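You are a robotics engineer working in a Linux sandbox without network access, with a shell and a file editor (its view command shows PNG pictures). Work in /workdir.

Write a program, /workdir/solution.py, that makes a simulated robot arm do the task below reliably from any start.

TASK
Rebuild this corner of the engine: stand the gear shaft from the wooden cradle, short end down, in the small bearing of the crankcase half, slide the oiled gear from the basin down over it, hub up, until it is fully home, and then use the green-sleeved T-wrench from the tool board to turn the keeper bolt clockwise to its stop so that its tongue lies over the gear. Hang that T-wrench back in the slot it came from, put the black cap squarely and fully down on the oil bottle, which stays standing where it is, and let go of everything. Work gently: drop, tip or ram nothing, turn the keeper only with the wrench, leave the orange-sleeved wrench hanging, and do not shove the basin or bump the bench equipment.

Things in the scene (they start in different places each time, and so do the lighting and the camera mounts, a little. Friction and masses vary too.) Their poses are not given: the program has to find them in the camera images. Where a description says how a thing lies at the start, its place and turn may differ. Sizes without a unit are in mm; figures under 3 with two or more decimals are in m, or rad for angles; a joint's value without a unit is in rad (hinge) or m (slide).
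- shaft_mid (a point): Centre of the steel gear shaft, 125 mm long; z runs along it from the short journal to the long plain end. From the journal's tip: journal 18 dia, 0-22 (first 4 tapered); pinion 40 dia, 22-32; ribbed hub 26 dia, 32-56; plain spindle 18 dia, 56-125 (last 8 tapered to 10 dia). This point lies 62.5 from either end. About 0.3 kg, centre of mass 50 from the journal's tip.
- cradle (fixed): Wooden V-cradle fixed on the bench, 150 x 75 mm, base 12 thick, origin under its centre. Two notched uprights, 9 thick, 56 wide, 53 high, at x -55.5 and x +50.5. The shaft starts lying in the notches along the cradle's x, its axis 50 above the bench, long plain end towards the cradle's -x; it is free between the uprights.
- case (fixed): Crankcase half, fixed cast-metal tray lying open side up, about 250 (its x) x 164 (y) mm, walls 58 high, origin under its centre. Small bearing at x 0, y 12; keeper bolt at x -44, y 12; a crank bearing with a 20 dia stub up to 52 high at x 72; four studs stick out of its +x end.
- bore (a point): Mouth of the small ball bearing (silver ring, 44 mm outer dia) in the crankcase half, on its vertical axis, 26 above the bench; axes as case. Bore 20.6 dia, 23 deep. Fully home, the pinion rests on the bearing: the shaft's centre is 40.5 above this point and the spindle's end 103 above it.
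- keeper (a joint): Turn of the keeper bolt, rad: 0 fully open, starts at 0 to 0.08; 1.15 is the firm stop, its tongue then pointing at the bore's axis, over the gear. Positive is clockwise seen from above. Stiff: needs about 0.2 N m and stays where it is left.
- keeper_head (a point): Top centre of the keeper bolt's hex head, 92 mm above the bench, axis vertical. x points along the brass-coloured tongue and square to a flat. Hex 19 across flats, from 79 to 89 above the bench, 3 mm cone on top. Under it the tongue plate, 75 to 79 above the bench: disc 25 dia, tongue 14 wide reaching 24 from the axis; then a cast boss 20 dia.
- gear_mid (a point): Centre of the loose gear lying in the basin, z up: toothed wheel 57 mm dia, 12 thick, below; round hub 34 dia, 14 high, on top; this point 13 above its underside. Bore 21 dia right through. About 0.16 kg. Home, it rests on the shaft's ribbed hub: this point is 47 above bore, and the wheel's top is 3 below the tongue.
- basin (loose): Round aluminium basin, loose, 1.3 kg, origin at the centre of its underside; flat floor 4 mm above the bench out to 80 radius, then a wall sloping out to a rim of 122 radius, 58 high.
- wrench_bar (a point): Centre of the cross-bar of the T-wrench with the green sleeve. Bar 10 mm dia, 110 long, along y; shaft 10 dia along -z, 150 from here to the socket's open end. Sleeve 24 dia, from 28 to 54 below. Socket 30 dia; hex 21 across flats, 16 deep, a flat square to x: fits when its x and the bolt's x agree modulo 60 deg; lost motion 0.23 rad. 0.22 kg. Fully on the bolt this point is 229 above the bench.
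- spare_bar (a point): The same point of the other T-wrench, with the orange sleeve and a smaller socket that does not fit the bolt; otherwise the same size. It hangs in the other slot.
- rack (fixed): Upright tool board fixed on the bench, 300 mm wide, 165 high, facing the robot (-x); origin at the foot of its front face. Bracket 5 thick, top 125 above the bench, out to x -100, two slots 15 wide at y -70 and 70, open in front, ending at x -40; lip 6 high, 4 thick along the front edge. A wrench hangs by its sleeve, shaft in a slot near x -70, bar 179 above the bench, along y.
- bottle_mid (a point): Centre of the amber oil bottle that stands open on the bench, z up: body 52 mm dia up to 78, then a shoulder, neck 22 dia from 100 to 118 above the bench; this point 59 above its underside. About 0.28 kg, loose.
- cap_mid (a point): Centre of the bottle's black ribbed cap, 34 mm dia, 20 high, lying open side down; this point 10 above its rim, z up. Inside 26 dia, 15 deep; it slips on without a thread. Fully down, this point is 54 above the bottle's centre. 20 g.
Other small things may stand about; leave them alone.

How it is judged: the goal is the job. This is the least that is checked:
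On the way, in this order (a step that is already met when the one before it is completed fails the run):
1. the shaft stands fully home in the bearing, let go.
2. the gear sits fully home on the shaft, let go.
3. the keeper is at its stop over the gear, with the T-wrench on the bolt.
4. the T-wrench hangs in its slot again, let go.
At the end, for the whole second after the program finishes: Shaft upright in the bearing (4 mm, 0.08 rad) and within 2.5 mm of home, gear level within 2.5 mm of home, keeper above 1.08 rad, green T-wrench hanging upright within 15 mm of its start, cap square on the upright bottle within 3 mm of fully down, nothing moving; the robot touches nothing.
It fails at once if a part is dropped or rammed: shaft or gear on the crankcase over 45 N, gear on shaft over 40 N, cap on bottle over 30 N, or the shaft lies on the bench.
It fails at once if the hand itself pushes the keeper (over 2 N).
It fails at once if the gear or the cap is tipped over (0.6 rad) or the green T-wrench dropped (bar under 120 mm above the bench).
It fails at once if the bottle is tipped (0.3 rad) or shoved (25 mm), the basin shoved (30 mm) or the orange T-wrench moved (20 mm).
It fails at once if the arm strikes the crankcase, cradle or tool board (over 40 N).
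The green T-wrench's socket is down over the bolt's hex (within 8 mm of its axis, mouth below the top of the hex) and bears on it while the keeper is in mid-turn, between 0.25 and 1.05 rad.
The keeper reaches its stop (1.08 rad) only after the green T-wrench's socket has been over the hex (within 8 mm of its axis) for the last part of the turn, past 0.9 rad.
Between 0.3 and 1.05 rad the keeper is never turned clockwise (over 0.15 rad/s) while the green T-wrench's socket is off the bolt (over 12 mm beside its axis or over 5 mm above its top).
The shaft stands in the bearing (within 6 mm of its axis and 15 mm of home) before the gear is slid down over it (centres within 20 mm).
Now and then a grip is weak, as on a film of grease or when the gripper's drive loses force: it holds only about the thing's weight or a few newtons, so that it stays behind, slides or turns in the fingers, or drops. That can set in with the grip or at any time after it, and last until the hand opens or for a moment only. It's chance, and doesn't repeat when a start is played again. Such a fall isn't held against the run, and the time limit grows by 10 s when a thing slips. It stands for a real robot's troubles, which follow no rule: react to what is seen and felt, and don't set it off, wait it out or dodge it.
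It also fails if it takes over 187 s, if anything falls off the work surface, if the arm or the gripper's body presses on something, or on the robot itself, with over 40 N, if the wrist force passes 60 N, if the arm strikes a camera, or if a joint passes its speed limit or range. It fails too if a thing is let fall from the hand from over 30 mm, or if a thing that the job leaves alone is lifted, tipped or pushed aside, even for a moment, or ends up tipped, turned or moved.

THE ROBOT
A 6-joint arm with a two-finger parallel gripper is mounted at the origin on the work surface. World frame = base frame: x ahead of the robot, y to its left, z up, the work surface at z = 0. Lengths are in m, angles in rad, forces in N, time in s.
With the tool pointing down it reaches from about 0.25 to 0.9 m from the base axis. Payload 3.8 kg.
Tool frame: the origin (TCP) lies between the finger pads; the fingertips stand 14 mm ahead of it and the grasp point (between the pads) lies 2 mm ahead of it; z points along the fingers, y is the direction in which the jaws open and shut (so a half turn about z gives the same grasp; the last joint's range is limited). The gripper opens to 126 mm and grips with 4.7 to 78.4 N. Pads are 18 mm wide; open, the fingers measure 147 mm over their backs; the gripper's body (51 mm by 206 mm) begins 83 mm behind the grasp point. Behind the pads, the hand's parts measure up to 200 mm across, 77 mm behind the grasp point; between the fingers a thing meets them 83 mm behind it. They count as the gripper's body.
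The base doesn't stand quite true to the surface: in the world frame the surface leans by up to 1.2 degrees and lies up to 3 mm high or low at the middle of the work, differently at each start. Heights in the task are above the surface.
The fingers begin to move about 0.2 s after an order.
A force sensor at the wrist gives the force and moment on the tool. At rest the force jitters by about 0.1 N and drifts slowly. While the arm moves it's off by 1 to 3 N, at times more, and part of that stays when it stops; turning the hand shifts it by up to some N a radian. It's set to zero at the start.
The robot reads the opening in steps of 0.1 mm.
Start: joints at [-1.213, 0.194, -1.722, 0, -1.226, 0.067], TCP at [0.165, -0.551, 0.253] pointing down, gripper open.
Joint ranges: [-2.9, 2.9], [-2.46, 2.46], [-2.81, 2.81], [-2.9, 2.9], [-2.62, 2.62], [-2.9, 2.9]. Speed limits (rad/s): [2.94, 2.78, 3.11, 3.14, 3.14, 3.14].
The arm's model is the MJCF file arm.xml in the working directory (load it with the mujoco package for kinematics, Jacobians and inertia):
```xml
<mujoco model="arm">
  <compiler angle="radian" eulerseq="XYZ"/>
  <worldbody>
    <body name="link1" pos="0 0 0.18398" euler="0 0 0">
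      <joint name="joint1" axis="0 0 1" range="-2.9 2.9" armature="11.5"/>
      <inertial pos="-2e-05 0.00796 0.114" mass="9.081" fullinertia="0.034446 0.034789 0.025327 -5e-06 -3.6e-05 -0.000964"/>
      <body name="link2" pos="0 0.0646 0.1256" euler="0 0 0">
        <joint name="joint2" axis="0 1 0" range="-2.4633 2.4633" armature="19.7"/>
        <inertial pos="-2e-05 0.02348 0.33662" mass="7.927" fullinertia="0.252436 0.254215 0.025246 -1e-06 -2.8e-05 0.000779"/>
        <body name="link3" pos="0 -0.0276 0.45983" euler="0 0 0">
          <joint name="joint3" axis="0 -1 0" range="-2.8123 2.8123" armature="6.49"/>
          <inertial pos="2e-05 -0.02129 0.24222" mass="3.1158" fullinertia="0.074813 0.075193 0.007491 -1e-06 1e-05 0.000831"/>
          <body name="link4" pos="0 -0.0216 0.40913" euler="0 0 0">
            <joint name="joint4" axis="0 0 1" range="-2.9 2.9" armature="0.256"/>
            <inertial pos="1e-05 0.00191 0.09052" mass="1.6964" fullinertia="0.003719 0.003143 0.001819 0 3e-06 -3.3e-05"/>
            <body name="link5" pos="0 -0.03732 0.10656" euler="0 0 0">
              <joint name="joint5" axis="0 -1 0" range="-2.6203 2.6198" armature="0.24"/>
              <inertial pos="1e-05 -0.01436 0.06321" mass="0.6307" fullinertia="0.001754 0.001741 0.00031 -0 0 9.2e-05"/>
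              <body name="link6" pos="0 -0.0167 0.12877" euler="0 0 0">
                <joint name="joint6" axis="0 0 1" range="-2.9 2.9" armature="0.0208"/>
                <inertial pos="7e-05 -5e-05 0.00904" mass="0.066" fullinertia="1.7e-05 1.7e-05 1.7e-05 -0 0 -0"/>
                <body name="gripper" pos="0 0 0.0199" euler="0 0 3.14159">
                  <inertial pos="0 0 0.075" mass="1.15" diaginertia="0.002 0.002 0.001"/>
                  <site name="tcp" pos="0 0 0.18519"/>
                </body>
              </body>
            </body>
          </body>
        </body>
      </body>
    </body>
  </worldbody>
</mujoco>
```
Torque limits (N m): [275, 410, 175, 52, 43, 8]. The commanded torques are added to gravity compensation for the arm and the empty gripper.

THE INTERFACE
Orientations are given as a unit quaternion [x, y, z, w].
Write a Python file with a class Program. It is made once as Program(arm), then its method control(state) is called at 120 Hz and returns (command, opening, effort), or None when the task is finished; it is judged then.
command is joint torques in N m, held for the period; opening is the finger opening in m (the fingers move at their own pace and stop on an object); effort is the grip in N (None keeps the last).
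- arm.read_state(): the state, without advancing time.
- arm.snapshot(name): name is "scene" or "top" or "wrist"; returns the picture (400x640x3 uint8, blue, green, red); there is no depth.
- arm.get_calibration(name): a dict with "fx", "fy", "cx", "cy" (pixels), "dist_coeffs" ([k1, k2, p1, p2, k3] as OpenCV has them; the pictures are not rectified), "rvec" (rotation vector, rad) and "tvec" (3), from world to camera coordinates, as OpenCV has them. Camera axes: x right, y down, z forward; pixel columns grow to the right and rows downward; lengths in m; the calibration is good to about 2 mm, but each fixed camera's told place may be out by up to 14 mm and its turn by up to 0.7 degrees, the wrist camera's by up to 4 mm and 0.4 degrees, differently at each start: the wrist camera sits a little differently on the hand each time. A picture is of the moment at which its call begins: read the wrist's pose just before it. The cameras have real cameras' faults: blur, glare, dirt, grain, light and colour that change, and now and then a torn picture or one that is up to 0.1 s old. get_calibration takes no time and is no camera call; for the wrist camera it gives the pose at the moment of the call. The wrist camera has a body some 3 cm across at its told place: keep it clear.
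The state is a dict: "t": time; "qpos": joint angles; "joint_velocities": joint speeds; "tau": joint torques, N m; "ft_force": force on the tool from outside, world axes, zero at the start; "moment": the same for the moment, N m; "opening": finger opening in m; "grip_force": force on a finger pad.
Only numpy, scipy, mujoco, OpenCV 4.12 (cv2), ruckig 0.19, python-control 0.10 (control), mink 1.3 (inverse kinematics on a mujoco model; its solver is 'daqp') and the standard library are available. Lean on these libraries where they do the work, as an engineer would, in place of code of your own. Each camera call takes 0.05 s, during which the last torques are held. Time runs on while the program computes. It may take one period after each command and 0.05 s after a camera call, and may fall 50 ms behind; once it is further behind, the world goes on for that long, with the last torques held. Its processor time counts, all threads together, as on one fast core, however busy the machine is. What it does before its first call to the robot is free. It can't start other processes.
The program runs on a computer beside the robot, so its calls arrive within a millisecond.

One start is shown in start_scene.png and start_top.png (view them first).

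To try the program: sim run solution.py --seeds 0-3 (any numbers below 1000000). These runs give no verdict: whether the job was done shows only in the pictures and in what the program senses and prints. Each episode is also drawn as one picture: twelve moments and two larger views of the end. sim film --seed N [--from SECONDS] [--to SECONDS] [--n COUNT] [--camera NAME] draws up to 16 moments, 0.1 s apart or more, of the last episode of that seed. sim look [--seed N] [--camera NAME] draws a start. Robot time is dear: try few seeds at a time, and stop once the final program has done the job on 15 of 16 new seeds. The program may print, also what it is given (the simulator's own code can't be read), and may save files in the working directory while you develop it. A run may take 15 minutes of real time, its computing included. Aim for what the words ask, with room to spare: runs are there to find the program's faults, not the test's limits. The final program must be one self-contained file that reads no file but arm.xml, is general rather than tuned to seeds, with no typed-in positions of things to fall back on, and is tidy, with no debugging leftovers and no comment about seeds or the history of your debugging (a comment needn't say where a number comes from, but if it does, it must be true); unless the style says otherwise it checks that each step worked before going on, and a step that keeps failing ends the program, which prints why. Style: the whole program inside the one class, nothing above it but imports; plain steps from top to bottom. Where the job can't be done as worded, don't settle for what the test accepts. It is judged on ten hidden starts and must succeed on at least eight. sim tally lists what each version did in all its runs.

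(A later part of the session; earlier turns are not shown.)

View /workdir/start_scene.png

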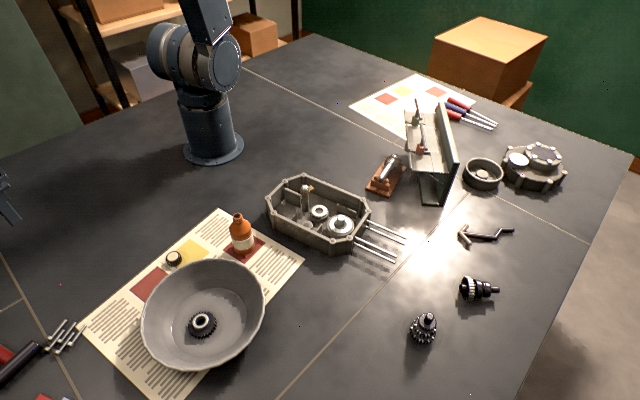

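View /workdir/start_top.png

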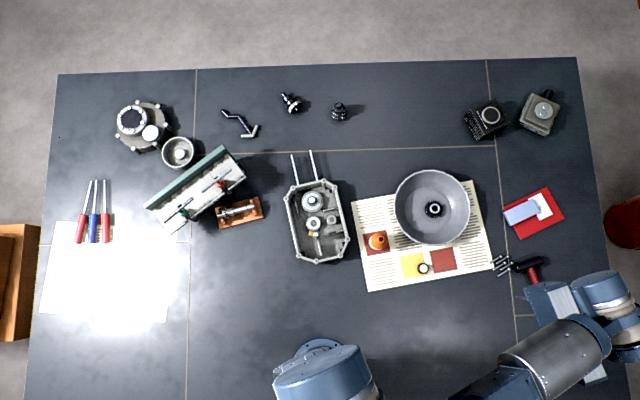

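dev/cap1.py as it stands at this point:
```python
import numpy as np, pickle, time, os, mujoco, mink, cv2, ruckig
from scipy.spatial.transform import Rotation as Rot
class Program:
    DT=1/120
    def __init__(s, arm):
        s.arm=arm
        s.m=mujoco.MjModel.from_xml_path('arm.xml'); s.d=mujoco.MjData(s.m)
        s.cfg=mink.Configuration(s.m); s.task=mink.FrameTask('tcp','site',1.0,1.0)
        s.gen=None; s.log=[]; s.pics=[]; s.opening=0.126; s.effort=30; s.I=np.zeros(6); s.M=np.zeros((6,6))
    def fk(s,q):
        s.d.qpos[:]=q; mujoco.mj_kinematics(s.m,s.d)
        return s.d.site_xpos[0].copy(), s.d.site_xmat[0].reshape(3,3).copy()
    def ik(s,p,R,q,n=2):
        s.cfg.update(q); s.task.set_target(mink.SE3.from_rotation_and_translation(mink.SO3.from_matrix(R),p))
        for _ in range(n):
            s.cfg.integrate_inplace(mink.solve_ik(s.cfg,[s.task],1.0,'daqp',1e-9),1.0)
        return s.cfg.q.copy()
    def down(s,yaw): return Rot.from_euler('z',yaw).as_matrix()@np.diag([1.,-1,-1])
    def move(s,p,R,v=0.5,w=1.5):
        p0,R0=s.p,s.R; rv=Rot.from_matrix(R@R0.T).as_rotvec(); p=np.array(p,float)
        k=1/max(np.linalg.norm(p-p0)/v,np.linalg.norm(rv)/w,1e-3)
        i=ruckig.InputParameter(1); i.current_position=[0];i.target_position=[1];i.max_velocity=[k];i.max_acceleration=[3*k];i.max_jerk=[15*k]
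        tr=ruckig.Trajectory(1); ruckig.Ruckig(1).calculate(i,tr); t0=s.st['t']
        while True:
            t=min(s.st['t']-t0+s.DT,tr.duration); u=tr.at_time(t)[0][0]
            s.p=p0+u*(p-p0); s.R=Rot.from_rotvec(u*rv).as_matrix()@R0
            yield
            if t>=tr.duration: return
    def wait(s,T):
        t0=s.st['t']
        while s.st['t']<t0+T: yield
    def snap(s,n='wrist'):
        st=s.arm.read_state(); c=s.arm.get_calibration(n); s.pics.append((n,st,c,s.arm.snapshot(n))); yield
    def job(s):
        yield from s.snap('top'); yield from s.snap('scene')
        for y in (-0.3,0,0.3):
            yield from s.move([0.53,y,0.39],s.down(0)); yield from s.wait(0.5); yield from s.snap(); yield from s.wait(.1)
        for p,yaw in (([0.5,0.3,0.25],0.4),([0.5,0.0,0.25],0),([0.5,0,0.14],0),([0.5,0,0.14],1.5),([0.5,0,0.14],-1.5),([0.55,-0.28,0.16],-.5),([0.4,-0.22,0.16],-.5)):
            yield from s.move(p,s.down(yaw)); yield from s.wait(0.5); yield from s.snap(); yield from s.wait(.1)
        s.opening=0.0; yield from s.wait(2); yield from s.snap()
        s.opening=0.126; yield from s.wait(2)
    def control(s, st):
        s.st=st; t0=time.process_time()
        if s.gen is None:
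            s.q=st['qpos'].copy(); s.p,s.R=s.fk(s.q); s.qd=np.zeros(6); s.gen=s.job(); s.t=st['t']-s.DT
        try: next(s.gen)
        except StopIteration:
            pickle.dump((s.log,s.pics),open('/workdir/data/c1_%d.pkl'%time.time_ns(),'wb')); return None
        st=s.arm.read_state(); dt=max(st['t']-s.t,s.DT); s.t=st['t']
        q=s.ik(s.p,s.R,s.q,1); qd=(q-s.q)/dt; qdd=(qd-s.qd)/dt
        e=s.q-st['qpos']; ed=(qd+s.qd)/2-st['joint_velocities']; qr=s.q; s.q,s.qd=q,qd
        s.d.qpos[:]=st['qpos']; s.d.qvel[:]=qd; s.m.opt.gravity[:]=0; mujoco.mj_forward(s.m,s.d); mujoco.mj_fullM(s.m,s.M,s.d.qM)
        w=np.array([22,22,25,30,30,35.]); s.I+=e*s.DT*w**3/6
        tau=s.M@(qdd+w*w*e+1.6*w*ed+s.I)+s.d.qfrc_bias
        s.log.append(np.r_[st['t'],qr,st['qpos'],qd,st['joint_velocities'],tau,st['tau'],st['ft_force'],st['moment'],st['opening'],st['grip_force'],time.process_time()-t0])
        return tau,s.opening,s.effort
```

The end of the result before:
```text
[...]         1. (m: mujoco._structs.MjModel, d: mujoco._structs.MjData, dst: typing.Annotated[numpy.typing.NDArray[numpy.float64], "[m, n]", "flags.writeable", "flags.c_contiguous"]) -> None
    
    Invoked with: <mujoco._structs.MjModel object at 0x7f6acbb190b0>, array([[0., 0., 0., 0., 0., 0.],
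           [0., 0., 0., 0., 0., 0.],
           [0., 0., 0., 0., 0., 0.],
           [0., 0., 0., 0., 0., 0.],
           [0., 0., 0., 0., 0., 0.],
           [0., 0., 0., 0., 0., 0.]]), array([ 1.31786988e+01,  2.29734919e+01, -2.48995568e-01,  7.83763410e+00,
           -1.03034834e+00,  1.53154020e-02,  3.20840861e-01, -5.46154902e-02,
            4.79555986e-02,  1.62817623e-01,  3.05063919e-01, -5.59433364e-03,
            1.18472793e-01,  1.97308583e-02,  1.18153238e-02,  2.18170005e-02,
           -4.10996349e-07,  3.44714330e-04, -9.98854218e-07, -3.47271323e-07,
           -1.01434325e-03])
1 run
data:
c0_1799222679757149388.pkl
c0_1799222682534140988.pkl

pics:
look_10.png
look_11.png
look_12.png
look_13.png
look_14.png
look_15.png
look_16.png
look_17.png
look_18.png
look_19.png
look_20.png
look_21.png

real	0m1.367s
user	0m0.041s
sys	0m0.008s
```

```bash
cd /workdir; mv pics/* old/; sed -i 's/mujoco.mj_fullM(s.m,s.M,s.d.qM)/mujoco.mj_fullM(s.m,s.d,s.M)/' dev/cap1.py; time sim run dev/cap1.py --seeds 1; ls data pics
cat > dev/an1.py <<'E'
import pickle,glob,mujoco,numpy as np,cv2
np.set_printoptions(precision=4,suppress=True,linewidth=200)
m=mujoco.MjModel.from_xml_path('arm.xml');d=mujoco.MjData(m)
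log,pics=pickle.load(open(sorted(glob.glob('data/c1*'))[-1],'rb'));L=np.array(log)
for n,st,c,I in pics[2:]:
    d.qpos[:]=st['qpos'];mujoco.mj_forward(m,d)
    p=d.site_xpos[0];R=d.site_xmat[0].reshape(3,3)
    Rc=cv2.Rodrigues(c['rvec'])[0];pc=-Rc.T@c['tvec']
    print(p,R.T@(pc-p),cv2.Rodrigues(R.T@Rc.T)[0].ravel(),st['ft_force'],st['moment'])
I=[p[3] for p in pics[1:]]
cv2.imwrite('m.png',np.vstack([np.hstack(I[i:i+3]) for i in range(0,12,3)]))
print('cpu',np.percentile(L[:,-1],[50,90,99]))
try:
    import matplotlib; print('mpl')
except Exception as e: print(e)
for r in L[::30]: print('%.2f'%r[0],(r[1:7]-r[7:13])*1000,r[25:31],r[37:40],r[43:45])
E
python dev/an1.py
```

View /workdir/m.png

```text
seed 1: ran (24.75 s)
  peaks (forces smoothed over 0.04 s; joint_speed as a share of its limit): {'wrist_N': 2.03, 'joint_speed': 0.74}
seed 1 drawn, picture: /workdir/pics/film_4_1.png
1 run
data:
c0_1799222679757149388.pkl
c0_1799222682534140988.pkl
c1_1799222830831770842.pkl

pics:
film_4_1.png
[ 0.5305 -0.2992  0.3901] [ 0.0677  0.0203 -0.1647] [-0.1814 -0.1804  1.5633] [0.2948 0.7209 0.0085] [ 0.0013 -0.0009  0.0144]
[0.5298 0.0009 0.39  ] [ 0.0677  0.0203 -0.1647] [-0.1814 -0.1804  1.5633] [ 0.2476  0.6789 -0.0139] [0.0177 0.0238 0.0187]
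[0.5296 0.3009 0.3899] [ 0.0677  0.0203 -0.1647] [-0.1814 -0.1804  1.5633] [0.2755 0.8439 0.1643] [ 0.0082 -0.0074 -0.0079]
[0.5001 0.3001 0.2499] [ 0.0677  0.0203 -0.1647] [-0.1814 -0.1804  1.5633] [0.1912 0.8244 0.0359] [ 0.0073 -0.0045  0.0168]
[ 0.4999 -0.0009  0.25  ] [ 0.0677  0.0203 -0.1647] [-0.1814 -0.1804  1.5633] [ 0.0652  0.8703 -0.09  ] [-0.003   0.0126  0.0231]
[0.5002 0.     0.1398] [ 0.0677  0.0203 -0.1647] [-0.1814 -0.1804  1.5633] [ 0.089   0.6903 -0.064 ] [-0.0062  0.0093  0.0123]
[0.5002 0.0002 0.1398] [ 0.0677  0.0203 -0.1647] [-0.1814 -0.1804  1.5633] [-0.2382  0.8184  0.1543] [ 0.0063 -0.0118 -0.0016]
[ 0.4997 -0.0001  0.1401] [ 0.0677  0.0203 -0.1647] [-0.1814 -0.1804  1.5633] [-0.0673  0.1225 -0.2417] [-0.0037  0.0083 -0.0021]
[ 0.5497 -0.2807  0.16  ] [ 0.0677  0.0203 -0.1647] [-0.1814 -0.1804  1.5633] [ 0.1247  0.5346 -0.0493] [ 0.017  -0.0084  0.0129]
[ 0.3998 -0.2199  0.1601] [ 0.0677  0.0203 -0.1647] [-0.1814 -0.1804  1.5633] [ 0.4803  0.2405 -0.093 ] [ 0.0099  0.0074 -0.0033]
[ 0.4001 -0.2202  0.16  ] [ 0.0677  0.0203 -0.1647] [-0.1814 -0.1804  1.5633] [0.4085 0.044  0.073 ] [ 0.0089 -0.0122  0.0067]
cpu [0.0004 0.001  0.0018]
mpl
0.05 [ 0.0061 -0.0069  0.0023 -0.0034  0.0064  0.007 ] [ 0.937  -1.421  -0.4866 -0.0184  0.0276 -0.0005] [-0.0132 -0.0037  0.0276] [0.1262 0.    ]
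0.35 [  2.6354  -2.3314  -1.8144   0.039   -7.03   -15.7179] [ 54.5841 -57.2635 -12.8434   0.6753  -3.6697  -0.7061] [-1.6653 -1.3978 -0.2363] [0.126 0.   ]
0.60 [ 2.3285 -0.8294  0.3734  0.0594 -2.8218 -4.6504] [ 39.5237 -14.5559  14.7933   0.5097  -3.1334  -0.6924] [-0.0675  0.1923  0.5094] [0.126 0.   ]
0.85 [ 1.1014  0.4015  2.3444  0.0407 -0.9352 -0.4997] [24.6223  5.3847 18.7849  0.3446 -3.0587 -0.687 ] [-0.4782 -0.5123 -1.0597] [0.126 0.   ]
1.10 [ 0.0953  3.7249  1.2017 -0.0135 -0.4529 -0.4422] [14.4595 45.3922 15.1634  0.3138 -3.1543 -0.6993] [-0.964   0.8583 -0.0805] [0.126 0.   ]
1.35 [-1.1689  1.0653  0.1324 -0.0979  0.4016  1.9425] [-7.9249  5.2894 -4.975  -0.0476 -2.951  -0.5507] [1.4913 1.6079 0.8969] [0.126 0.   ]
1.60 [-1.5305 -0.1727 -0.5504 -0.0789  0.7074  2.4727] [16.2989 30.6257  9.932   0.175  -2.7066 -0.4882] [ 0.2102  0.7086 -0.1275] [0.126 0.   ]
1.85 [-1.5322 -0.248  -0.5636 -0.0808  0.7041  2.4733] [ 5.0686 25.8982  8.0627 -0.0159 -2.5997 -0.3916] [0.2771 0.6885 0.0638] [0.126 0.   ]
2.15 [-1.5281 -0.2486 -0.5492 -0.0848  0.7075  2.4692] [-4.4681 23.0869  4.591  -0.1327 -2.3378 -0.2978] [0.2102 0.6482 0.    ] [0.126 0.   ]
2.40 [ 1.7266 -3.5286 -3.2582 -0.0539  1.4912  8.7286] [ 45.8601 -66.8848 -23.7652   0.5611  -2.1      0.1907] [ 0.5171 -1.3445  0.0876] [0.126 0.   ]
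2.65 [ 2.5989 -2.5112 -1.7981 -0.0558 11.001  12.9399] [ 52.7114 -38.7479 -13.1898   0.4867   2.9382   0.7982] [ 0.7037 -0.2946  0.8215] [0.126 0.   ]
2.90 [ 1.7405 -0.5854 -0.3128 -0.0765  3.3689  2.6294] [23.6711 -6.1986 -2.5468  0.0704  2.8059  0.801 ] [-0.3348  1.3468  0.1149] [0.126 0.   ]
3.15 [-0.4888  0.328   0.2548 -0.1137  0.3323 -2.9234] [-14.739  -22.4765  -9.3673  -0.3886   2.7185   0.5805] [0.5207 2.5385 0.5612] [0.126 0.   ]
3.40 [-1.6851  0.2627  0.3122 -0.0804  0.226  -3.7652] [ 14.3107 -25.4917  -9.3521  -0.0489   2.8717   0.4784] [0.1386 0.6612 0.1048] [0.126 0.   ]
3.65 [-1.6739  0.2754  0.3032 -0.0777  0.2158 -3.7596] [  6.0355 -22.4522  -6.3223  -0.1869   3.017    0.3311] [ 0.0944  0.6887 -0.0463] [0.126 0.   ]
3.95 [-1.6818  0.2613  0.3082 -0.0877  0.2299 -3.7562] [ -6.348  -19.4631  -5.6193  -0.3664   3.1056   0.1861] [ 0.1622  0.6442 -0.0242] [0.126 0.   ]
4.20 [ 2.2011  0.3095  0.3527 -0.0471  0.2326  5.5925] [ 52.3596 -13.8338  -3.5382   0.3187   3.2438   0.6128] [ 0.1155 -1.2819 -0.0221] [0.126 0.   ]
4.45 [ 2.8694  3.7036  2.9895 -0.0515 -2.1984  7.3549] [48.6927 59.5649 18.8261  0.3449  2.6709  0.8196] [-0.1865 -0.6573  0.7697] [0.126 0.   ]
4.70 [ 1.2738  1.6614  1.263  -0.0945 -6.6144  0.8945] [12.8854 40.4382 16.045  -0.129  -0.4653  0.751 ] [ 1.2363 -0.2979 -1.0617] [0.126 0.   ]
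4.95 [-0.9784  0.4375  0.3709 -0.122  -7.7435 -3.2634] [-8.5282 -6.0917  1.3699 -0.5257 -3.0764  0.5533] [-0.4302  1.8561 -0.1961] [0.126 0.   ]
5.20 [-1.5622 -0.35   -0.3729 -0.0809 -0.8445 -2.995 ] [13.5259 28.5398  9.573  -0.2409 -2.7787  0.4834] [0.2401 0.9068 0.241 ] [0.126 0.   ]
5.45 [-1.5592 -0.4273 -0.3627 -0.0879  0.0368 -2.988 ] [ 3.5223 26.0144  7.9768 -0.3603 -2.7454  0.3656] [0.2107 0.7401 0.0647] [0.126 0.   ]
5.75 [-1.5569 -0.4341 -0.3571 -0.0807  0.0594 -2.9886] [-4.6436 20.2327  7.9969 -0.5415 -2.7573  0.2497] [0.2681 0.8353 0.1066] [0.126 0.   ]
6.00 [ -0.4586  -1.7277  -3.8638  -0.0692  11.2972 -17.8851] [  8.4397 -17.4423 -33.6384  -0.3139   4.1593  -0.7162] [0.2491 0.4642 2.174 ] [0.126 0.   ]
6.25 [ 2.0059 -2.4339 -1.9915 -0.0798  7.3543 -9.7017] [ 15.5543 -13.1015 -10.3834  -0.3245   3.4896  -0.8131] [0.2747 1.8038 1.1278] [0.126 0.   ]
6.50 [ 0.5622  3.1001  0.291  -0.0838  0.1174  2.4391] [13.2869 25.4176  6.8843 -0.4198  2.5528 -0.5387] [ 0.0058  0.3681 -2.0404] [0.126 0.   ]
6.75 [ 0.024   0.8477  0.541  -0.0784 -1.1452  4.2127] [15.6162 26.0227 -9.0447 -0.3126  2.6494 -0.4444] [ 0.2699  0.8657 -0.0168] [0.126 0.   ]
7.00 [ 0.0135  0.2684  0.5258 -0.0804 -1.1571  4.2138] [15.0759 29.4959 -6.7946 -0.4168  2.31   -0.2784] [0.2173 0.9382 0.0113] [0.126 0.   ]
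7.30 [ 0.0139  0.2624  0.5072 -0.0779 -1.1496  4.2223] [17.7934 28.4872 -4.6661 -0.3986  1.9398 -0.1218] [0.1485 0.7828 0.1036] [0.126 0.   ]
7.55 [-4.7433 -4.5958 -1.3351 -0.1138  1.1235  3.1671] [-54.7422 -75.199  -23.4666  -1.3932   2.4139  -0.0096] [-0.4205  2.4295 -0.2604] [0.126 0.   ]
7.80 [ -3.2737  -2.1337  -0.7714  -0.096    1.3011 -14.6261] [-47.7521 -23.9034 -10.2972  -1.2194   2.7676  -0.6761] [-0.8946  1.1812  1.5908] [0.126 0.   ]
8.05 [-1.6544 -0.2843  0.0947 -0.0575 -0.0303 -3.3543] [-15.0302  -5.5541  -4.2681  -0.8615   2.8312  -0.6166] [-0.804   1.1162 -1.1204] [0.126 0.   ]
8.30 [ 1.0898  0.4107  0.3285 -0.0562 -0.1417  0.8853] [ 14.9662 -25.1136 -10.13    -0.6313   2.8301  -0.5352] [-0.3395 -0.3516  0.5636] [0.126 0.   ]
8.55 [ 1.7807  0.3817  0.303  -0.0774 -0.1305  1.2718] [-11.816  -25.0958  -9.1205  -0.99     2.8025  -0.494 ] [ 0.1647  0.8468 -0.0252] [0.126 0.   ]
8.80 [ 1.7814  0.3872  0.3056 -0.073  -0.1376  1.2702] [ -1.7412 -21.6263  -8.5247  -0.8713   2.732   -0.4497] [ 0.0317  0.8026 -0.1878] [0.126 0.   ]
9.10 [ 1.7866  0.3939  0.3201 -0.0751 -0.1441  1.2885] [  6.6703 -17.096   -6.3586  -0.8471   2.7279  -0.3963] [ 0.0321  0.8523 -0.091 ] [0.126 0.   ]
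9.35 [ 1.7722  3.5934 -0.4518 -0.0678  0.5151  1.2813] [ 18.8971  66.7541 -23.4357  -0.4792   3.7139  -0.3495] [-0.133   0.2075  2.1305] [0.126 0.   ]
9.60 [ 0.7239  1.7213 -0.2608 -0.072   0.9994  1.2874] [15.9789 24.1927 -4.7194 -0.7039  3.116  -0.3008] [-0.1786  1.2314 -0.065 ] [0.126 0.   ]
9.85 [ 0.0745  0.2136  0.1477 -0.0664 -1.0468  1.2764] [15.1494 11.4329 -6.3415 -0.7881  2.5711 -0.2537] [ 0.1379  0.55   -0.3806] [0.126 0.   ]
10.10 [ 0.063  -0.2447  0.2054 -0.0584 -1.1618  1.2936] [16.0122 26.005  -9.6105 -0.7041  2.4583 -0.2007] [ 0.0025  0.6754 -0.2012] [0.126 0.   ]
10.35 [ 0.0675 -0.2602  0.2206 -0.0631 -1.1622  1.2854] [16.3676 23.3818 -8.2693 -0.7594  2.1805 -0.1547] [-0.0218  0.5775 -0.0829] [0.126 0.   ]
10.65 [ 0.0612 -0.2513  0.2169 -0.0701 -1.1587  0.1631] [18.2162 20.5249 -7.4397 -0.7756  1.7656 -0.23  ] [ 0.0712  0.6436 -0.0119] [0.126 0.   ]
10.90 [  0.0677  -0.2562   0.2146  -0.0768  -1.1538 -11.6794] [16.812  18.386  -6.2041 -0.8267  1.3816 -0.9495] [0.2876 0.9712 0.4563] [0.126 0.   ]
11.15 [ 0.0592 -0.2529  0.2172 -0.0629 -1.1651 -4.7977] [16.9065 13.7252 -4.1393 -0.8327  1.0353 -0.9959] [ 0.4379  0.7459 -0.2716] [0.126 0.   ]
11.40 [ 0.061  -0.2526  0.2171 -0.067  -1.1566 -0.5014] [18.2788 12.2972 -5.3307 -0.8609  0.6417 -0.9885] [ 0.3641  0.7264 -0.762 ] [0.126 0.   ]
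11.65 [ 0.0654 -0.2466  0.2133 -0.0709 -1.1555  0.0855] [20.5458 10.2089 -3.2334 -0.9019  0.2828 -0.9416] [-0.4083  0.3396  0.1313] [0.126 0.   ]
11.90 [-0.3216 -0.2522  0.2141 -0.0647 -1.1558  5.7637] [15.5534  8.9747 -2.3553 -0.893  -0.1328 -0.5729] [-0.4048  1.1114  0.5327] [0.126 0.   ]
12.15 [-0.4186 -0.2449  0.2133 -0.0705 -1.1577  5.9044] [11.8591  4.8334 -0.8769 -0.9162 -0.4643 -0.4305] [-0.3362  0.8659  0.0078] [0.126 0.   ]
12.40 [-0.4306 -0.2531  0.2186 -0.0662 -1.1652  5.9022] [10.0667  0.8743 -2.3144 -1.0297 -0.9163 -0.2017] [-0.2821  0.755   0.105 ] [0.126 0.   ]
12.70 [-0.4185 -0.2538  0.216  -0.0661 -1.1564  5.897 ] [ 8.4285 -1.0029  0.3014 -1.0215 -1.2585  0.0296] [-0.2992  0.8364  0.1564] [0.126 0.   ]
12.95 [-0.4174 -0.2513  0.2075 -0.0713 -1.1601 16.9655] [ 4.8472 -3.8888 -0.3787 -1.0552 -1.6247  0.776 ] [-0.1899  1.0158  0.5288] [0.126 0.   ]
13.20 [-0.4224 -0.2493  0.2145 -0.0751 -1.1582  9.0415] [ 3.6051 -3.3876  2.7087 -1.0789 -2.0092  1.0168] [-0.361   1.0872  0.6604] [0.126 0.   ]
13.45 [-0.4224 -0.2507  0.2094 -0.0595 -1.1568  2.0071] [-0.7947 -6.614   3.4764 -1.2009 -2.4016  0.9855] [-0.4097  0.2207  0.3055] [0.126 0.   ]
13.70 [-0.4222 -0.2491  0.2108 -0.0607 -1.1601  0.2151] [ -0.8178 -10.3374   3.4696  -1.1936  -2.8276   0.9897] [-0.0171  0.5632 -0.7985] [0.126 0.   ]
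13.95 [-0.4287 -0.2485  0.2072 -0.0636 -1.1573  0.0173] [ -2.3668 -10.667    4.0384  -1.1763  -3.1048   0.9864] [-0.2278  1.0269 -0.0979] [0.126 0.   ]
14.20 [-0.4117 -0.2504  0.2147 -0.0754 -1.1597  0.0508] [ -5.8483 -15.8585   4.9201  -1.2508  -3.569    0.9938] [0.6418 0.4201 0.9391] [0.126 0.   ]
14.45 [-0.4277 -0.2468  0.2134 -0.0647  1.3668 -0.0097] [ -8.3971 -15.9205   8.6842  -1.4123  -2.4432   0.9861] [-0.4749  1.1495 -0.3616] [0.126 0.   ]
14.70 [-0.4194 -0.2514  0.2165 -0.0618  1.3688  0.0143] [-10.3979 -20.93     8.7328  -1.4613  -1.9685   0.9932] [ 0.6746  0.1062 -0.1173] [0.126 0.   ]
14.95 [-0.4259 -0.2505  0.205  -0.0681  1.3698 -1.9618] [-12.6062 -20.2108  10.2742  -1.5118  -1.5514   0.7897] [-0.3422 -0.3736 -0.3647] [0.126 0.   ]
15.20 [-0.4249 -0.2526  0.1903 -0.0662  1.3819 -6.8475] [-14.291  -26.0661   9.667   -1.5516  -1.0473   0.4991] [-0.259  -0.2082 -0.4018] [0.126 0.   ]
15.45 [-0.4186 -0.2545 -0.2062 -0.0661  1.3779 -5.8944] [-18.7454 -27.2216   9.7055  -1.6695  -0.5894   0.3353] [ 0.0806 -0.0826 -0.1345] [0.126 0.   ]
15.70 [-0.4155 -0.2486 -0.2026 -0.0667  1.3751 -5.8862] [-17.7848 -30.1324   9.2017  -1.6311  -0.0982   0.1038] [ 0.0487  0.0749 -0.2162] [0.126 0.   ]
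16.00 [ 0.1929  0.2216 -0.182  -0.0744  1.354  -6.109 ] [-21.6145 -20.8098   7.5064  -1.7817   0.2912  -0.1765] [-0.1093  0.164  -0.242 ] [0.126 0.   ]
16.25 [ -0.8737   4.0171   0.682   -0.0968  -3.7313 -15.3608] [-55.191   49.6901  17.1316  -2.0532  -1.8344  -1.091 ] [-0.4708  2.1798 -0.612 ] [0.126 0.   ]
16.50 [-1.4163  1.8275  0.7382 -0.0715 -3.9526 -8.4639] [-23.1356  45.6326  18.2173  -1.7388  -2.9415  -1.2349] [-0.486  -0.2284 -0.6461] [0.126 0.   ]
16.75 [ 0.0079  0.8027  0.3828 -0.0568 -0.8094  0.705 ] [-5.9654 26.275   9.1965 -1.6372 -3.0602 -1.0349] [-0.2131 -0.0882  0.6303] [0.126 0.   ]
17.00 [ 1.2156 -0.0878 -0.2079 -0.0476  0.3073  9.586 ] [ 0.7739  8.7391 -2.4483 -1.4624 -2.9368 -0.5313] [ 0.5201 -0.7807  0.3505] [0.126 0.   ]
17.25 [ 1.3093 -0.4196 -0.5377 -0.0701  0.4132  8.4614] [-12.0366  27.3084   7.9672  -1.6295  -2.7548  -0.3309] [ 0.2564  0.6257 -0.1354] [0.126 0.   ]
17.50 [ 1.3015 -0.4224 -0.5474 -0.0697  0.4095  8.4538] [-3.8928 22.2413  7.5378 -1.5126 -2.6559  0.0016] [ 0.2816  0.5853 -0.128 ] [0.126 0.   ]
17.80 [ 1.3061 -0.4099 -0.548  -0.0546  0.4178  8.464 ] [ 2.0432 20.8705  4.228  -1.5196 -2.5149  0.3363] [ 0.14    0.6002 -0.1134] [0.126 0.   ]
18.05 [ 0.7454 -4.4724 -3.5502 -0.0689  8.8546  7.8783] [   4.4155 -100.5535  -39.5957   -1.6093    1.6151    0.6256] [ 2.857   0.0079 -0.0847] [0.126 0.   ]
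18.30 [-2.5317 -2.2967 -1.7133 -0.0634  6.6445 -1.8382] [-19.997  -34.4204  -8.2138  -1.8934   2.9154   0.4529] [0.7551 1.317  0.0107] [0.126 0.   ]
18.55 [-0.9066  0.0222  0.2873 -0.0808  0.4626 -6.4982] [-15.8615  28.8146   9.8989  -1.9337   3.1701   0.1693] [-1.4151  0.9658  0.4224] [0.126 0.   ]
18.80 [-0.2259  0.9287  0.7179 -0.0659 -0.3028 -6.9876] [-16.424  -25.2109  -8.9468  -1.9563   2.7691  -0.1057] [0.5571 0.2405 0.0278] [0.126 0.   ]
19.05 [-0.0686  0.9307  0.7294 -0.0591 -0.3063 -6.9865] [-16.4977 -14.5634  -6.0809  -1.9297   2.7444  -0.3765] [ 0.5356  0.4055 -0.0446] [0.126 0.   ]
19.35 [-0.0808  0.9156  0.7377 -0.0633 -0.3084 -6.9876] [-16.1746  -6.6613  -2.5301  -2.0191   2.7072  -0.6453] [ 0.471   0.3388 -0.0491] [0.126 0.   ]
19.60 [-0.0726  0.9245  0.7352 -0.0649 -0.2944  0.4632] [-17.4575  -0.6509   0.3881  -2.008    2.6635  -0.5212] [0.4109 0.1654 0.0345] [0.1257 0.    ]
19.85 [ 0.0688  0.9235  0.7337 -0.0714 -0.3065  0.4652] [-14.9078  12.298    3.797   -2.0514   2.6034  -0.502 ] [ 0.436   0.1975 -0.0559] [0.0776 0.    ]
20.10 [ 0.2752  0.9203  0.7356 -0.065  -0.2999  0.4701] [-14.1926  21.4941   7.4918  -2.0513   2.635   -0.4852] [ 0.3947  0.1631 -0.1546] [0.0215 0.    ]
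20.35 [ 0.2681  0.9288  0.7377 -0.0665 -0.2941  0.4578] [-12.353   28.9477  11.6251  -2.0967   2.5727  -0.4686] [ 0.4452  0.1062 -0.0328] [0.0005 0.    ]
20.60 [ 0.2723  0.236   0.1575 -0.066  -0.3039  0.4692] [-11.0788  25.4666  11.6564  -2.0631   2.4113  -0.4526] [ 0.3673  0.1539 -0.0012] [0.0005 0.    ]
20.85 [ 0.2767  0.1938  0.1609 -0.0669 -0.3129  0.4636] [-10.9444  26.7808  11.8604  -2.1374   2.3318  -0.4303] [0.37   0.0651 0.026 ] [0.0005 0.    ]
21.10 [ 0.2775 -0.1286 -0.1672 -0.0668 -0.3069  0.4709] [-9.223  25.6918 10.9461 -2.0931  2.2373 -0.4105] [ 0.5194 -0.0373  0.1459] [0.0005 0.    ]
21.35 [ 0.2652 -0.1493 -0.1432 -0.0644 -0.303   0.4615] [-7.113  22.84   10.5795 -2.1449  2.1006 -0.3968] [0.4014 0.1029 0.0534] [0.0005 0.    ]
21.65 [ 0.2661 -0.1452 -0.1388 -0.0677 -0.3018  0.4579] [-5.8149 24.0732  8.8676 -2.1111  1.9844 -0.3784] [0.3979 0.1142 0.0767] [0.0005 0.    ]
21.90 [ 0.2744 -0.1438 -0.1353 -0.0698 -0.3044  0.4677] [-5.8557 22.0953  7.2836 -2.1076  1.9165 -0.3585] [0.5331 0.1527 0.1396] [0.047 0.   ]
22.15 [ 0.2822 -0.1454 -0.1281 -0.0626 -0.3046  0.4675] [-2.7653 22.4169  6.9227 -2.0469  1.7958 -0.337 ] [0.3993 0.0372 0.1518] [0.1031 0.    ]
22.40 [ 0.2766 -0.1507 -0.134  -0.0607 -0.3099  0.4656] [-1.5915 21.5779  6.2278 -2.102   1.6408 -0.3214] [0.3572 0.1021 0.0953] [0.1259 0.    ]
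22.65 [ 0.2707 -0.1467 -0.1359 -0.0633 -0.3044  0.4632] [-0.567  18.4158  5.3613 -2.1589  1.456  -0.3012] [ 0.3853 -0.0203 -0.0016] [0.126 0.   ]
22.90 [ 0.2682 -0.1399 -0.139  -0.0715 -0.3037  0.465 ] [ 3.289  15.3195  5.7018 -2.106   1.395  -0.2873] [0.4759 0.0564 0.1295] [0.126 0.   ]
23.15 [ 0.2803 -0.1412 -0.1359 -0.0734 -0.3068  0.4634] [ 2.6295 14.9925  5.1017 -2.163   1.3123 -0.2685] [0.29   0.0078 0.1896] [0.126 0.   ]
23.40 [ 0.2726 -0.1446 -0.1395 -0.0791 -0.302   0.4556] [ 5.815  15.3659  3.0735 -2.131   1.1858 -0.2492] [ 0.4767 -0.0064  0.0751] [0.126 0.   ]

real	0m44.831s
user	0m0.035s
sys	0m0.008s
```

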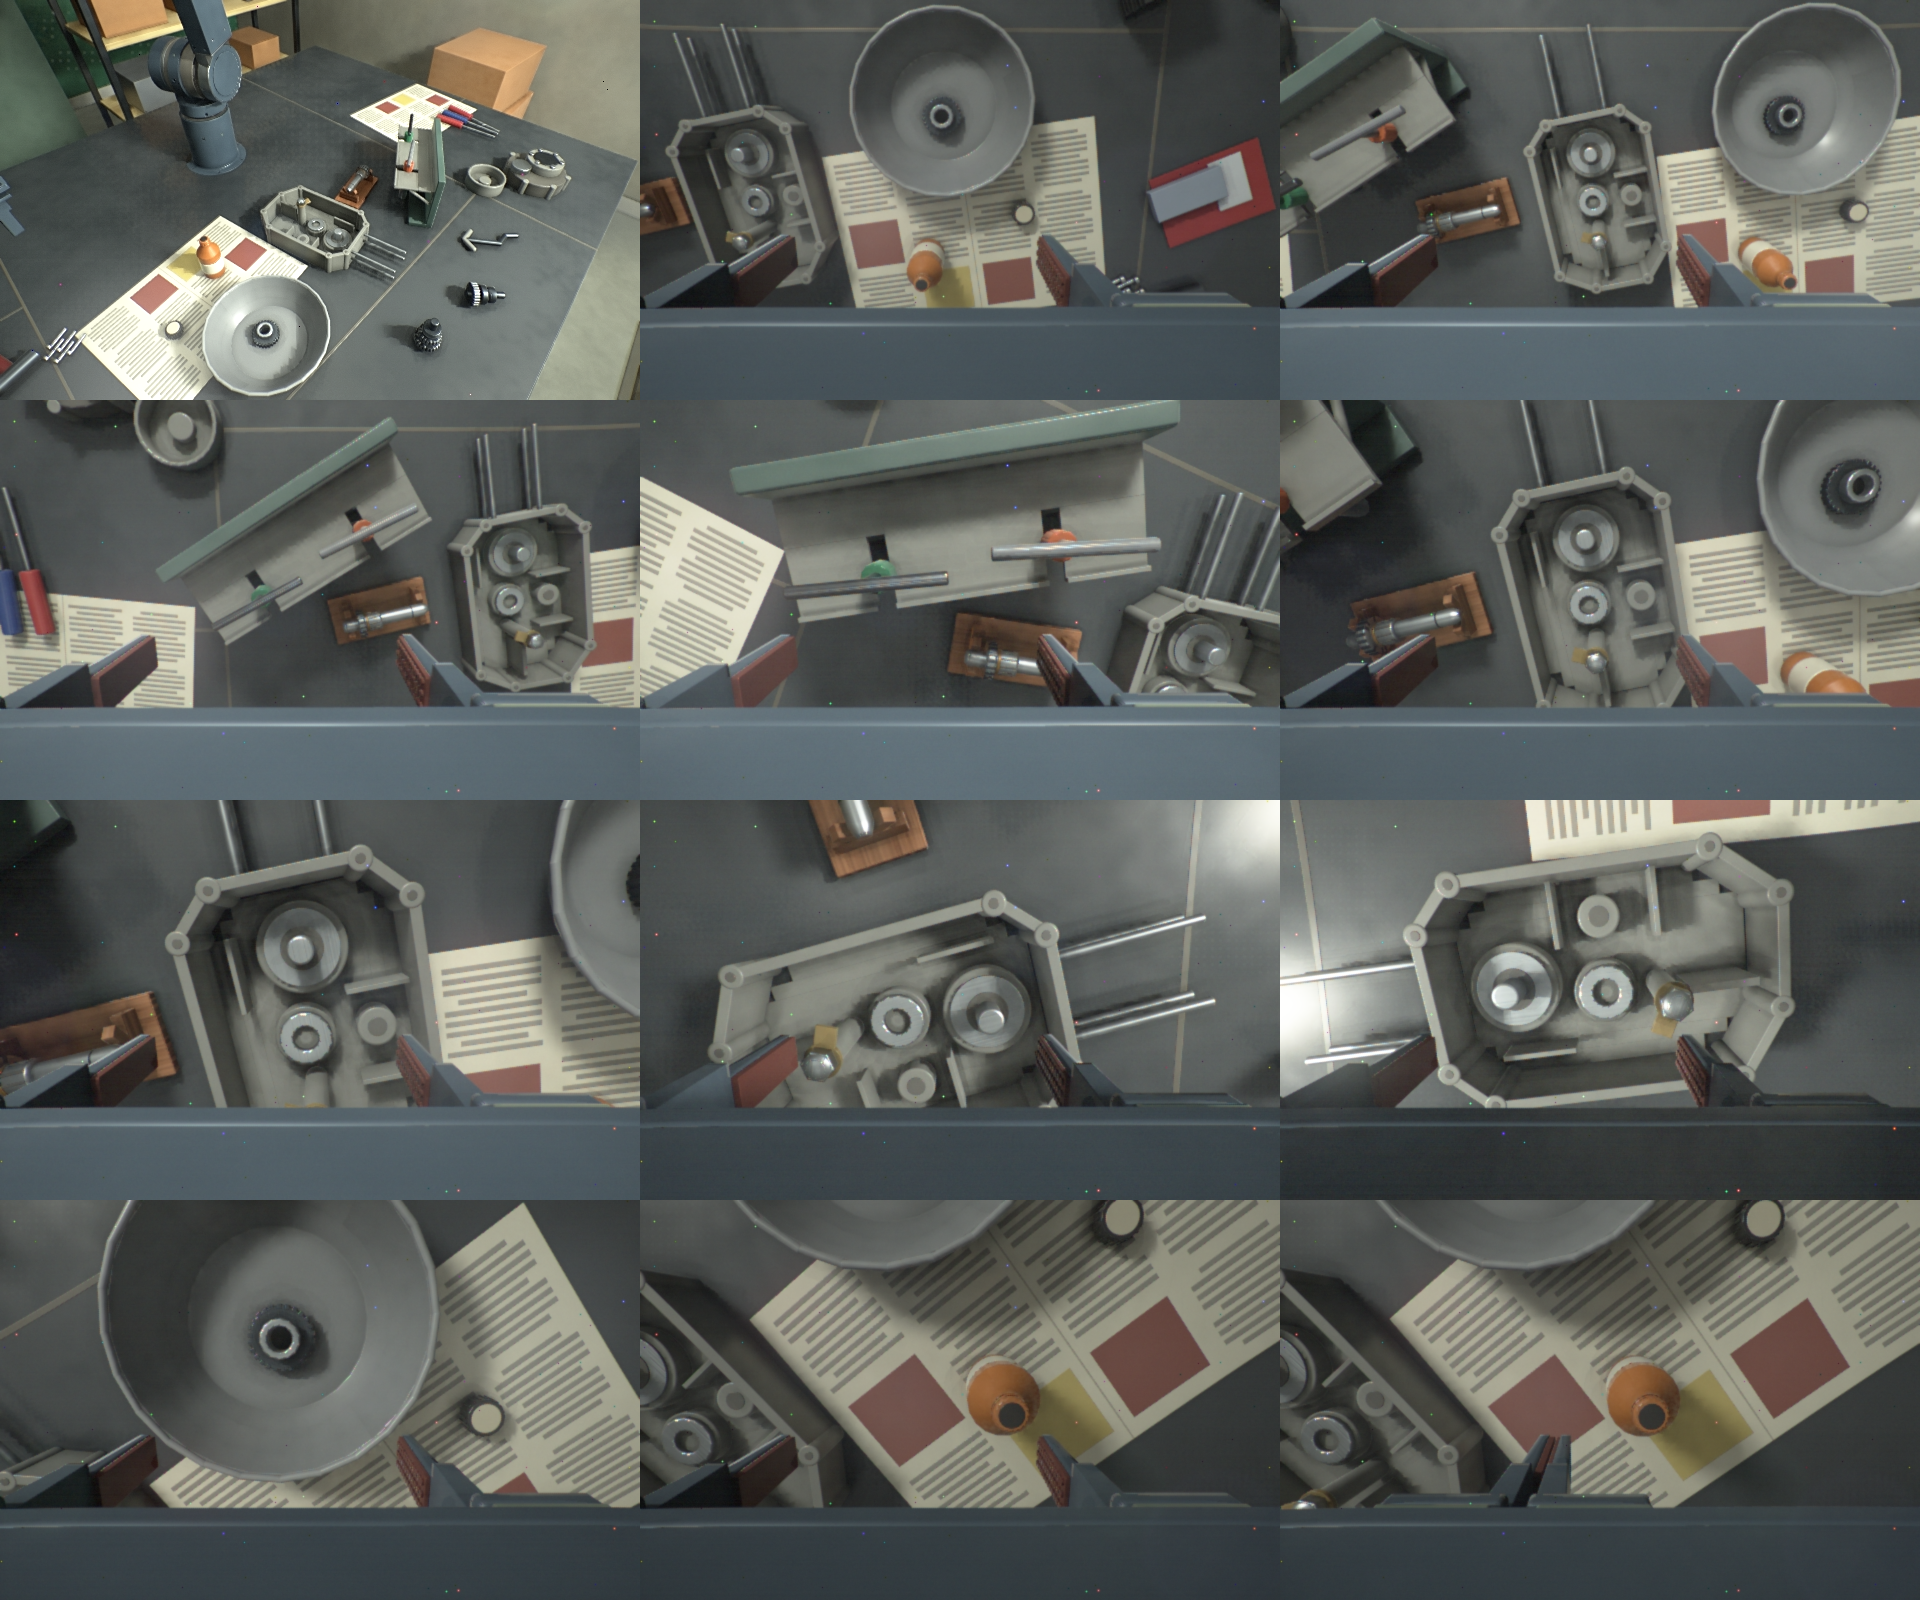

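```bash
cd /workdir; cat > dev/an2.py <<'E'
import pickle,glob,mujoco,numpy as np,cv2,matplotlib.pyplot as plt
from scipy.signal import savgol_filter as sg
m=mujoco.MjModel.from_xml_path('arm.xml');d=mujoco.MjData(m)
log,pics=pickle.load(open(sorted(glob.glob('data/c1*'))[-1],'rb'));L=np.array(log)
t=L[:,0];q=L[:,7:13];v=L[:,19:25];tau=L[:,25:31];tm=L[:,31:37]
a=sg(v,9,2,deriv=1,delta=1/120,axis=0);m.opt.gravity[:]=0
F=[]
for i in range(len(t)):
    d.qpos[:]=q[i];d.qvel[:]=v[i];d.qacc[:]=a[i];mujoco.mj_inverse(m,d);F.append(tau[i]-d.qfrc_inverse)
F=np.array(F);fig,ax=plt.subplots(3,3,figsize=(16,12));ax=ax.ravel()
for j in range(6): ax[j].plot(v[:,j],F[:,j],'.',ms=2);ax[j].grid()
k=(t>2.1)&(t<2.6)
m.opt.gravity[:]=[0,0,-9.81];G=[]
for i in range(len(t)):
    d.qpos[:]=q[i];d.qvel[:]=0;mujoco.mj_forward(m,d);G.append(d.qfrc_bias.copy())
G=np.array(G)
ax[6].plot(t[k],tau[k,0],'.-',t[k],tm[k,0],'.-');ax[7].plot(t[k],v[k,0],'.-',t[k],np.gradient(q[:,0],t)[k],'.-',t[k],L[k,13])
ax[8].plot(t,tau[:,1],t,tm[:,1]-G[:,1])
print(v[-200:].std(0),q[-200:].std(0))
plt.tight_layout();plt.savefig('m.png',dpi=80)
E
python dev/an2.py; sim film --seed 1 --from 10 --to 21 --n 4
```

View /workdir/m.png

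View /workdir/pics/film_4_1.png

```text
[0.00173725 0.00195147 0.00184092 0.00202354 0.0018877  0.00198461] [4.80977319e-06 4.06162021e-06 5.08972944e-06 4.75842066e-06
 4.48627249e-06 4.24068866e-06]
picture: /workdir/pics/part_0_1.png
```

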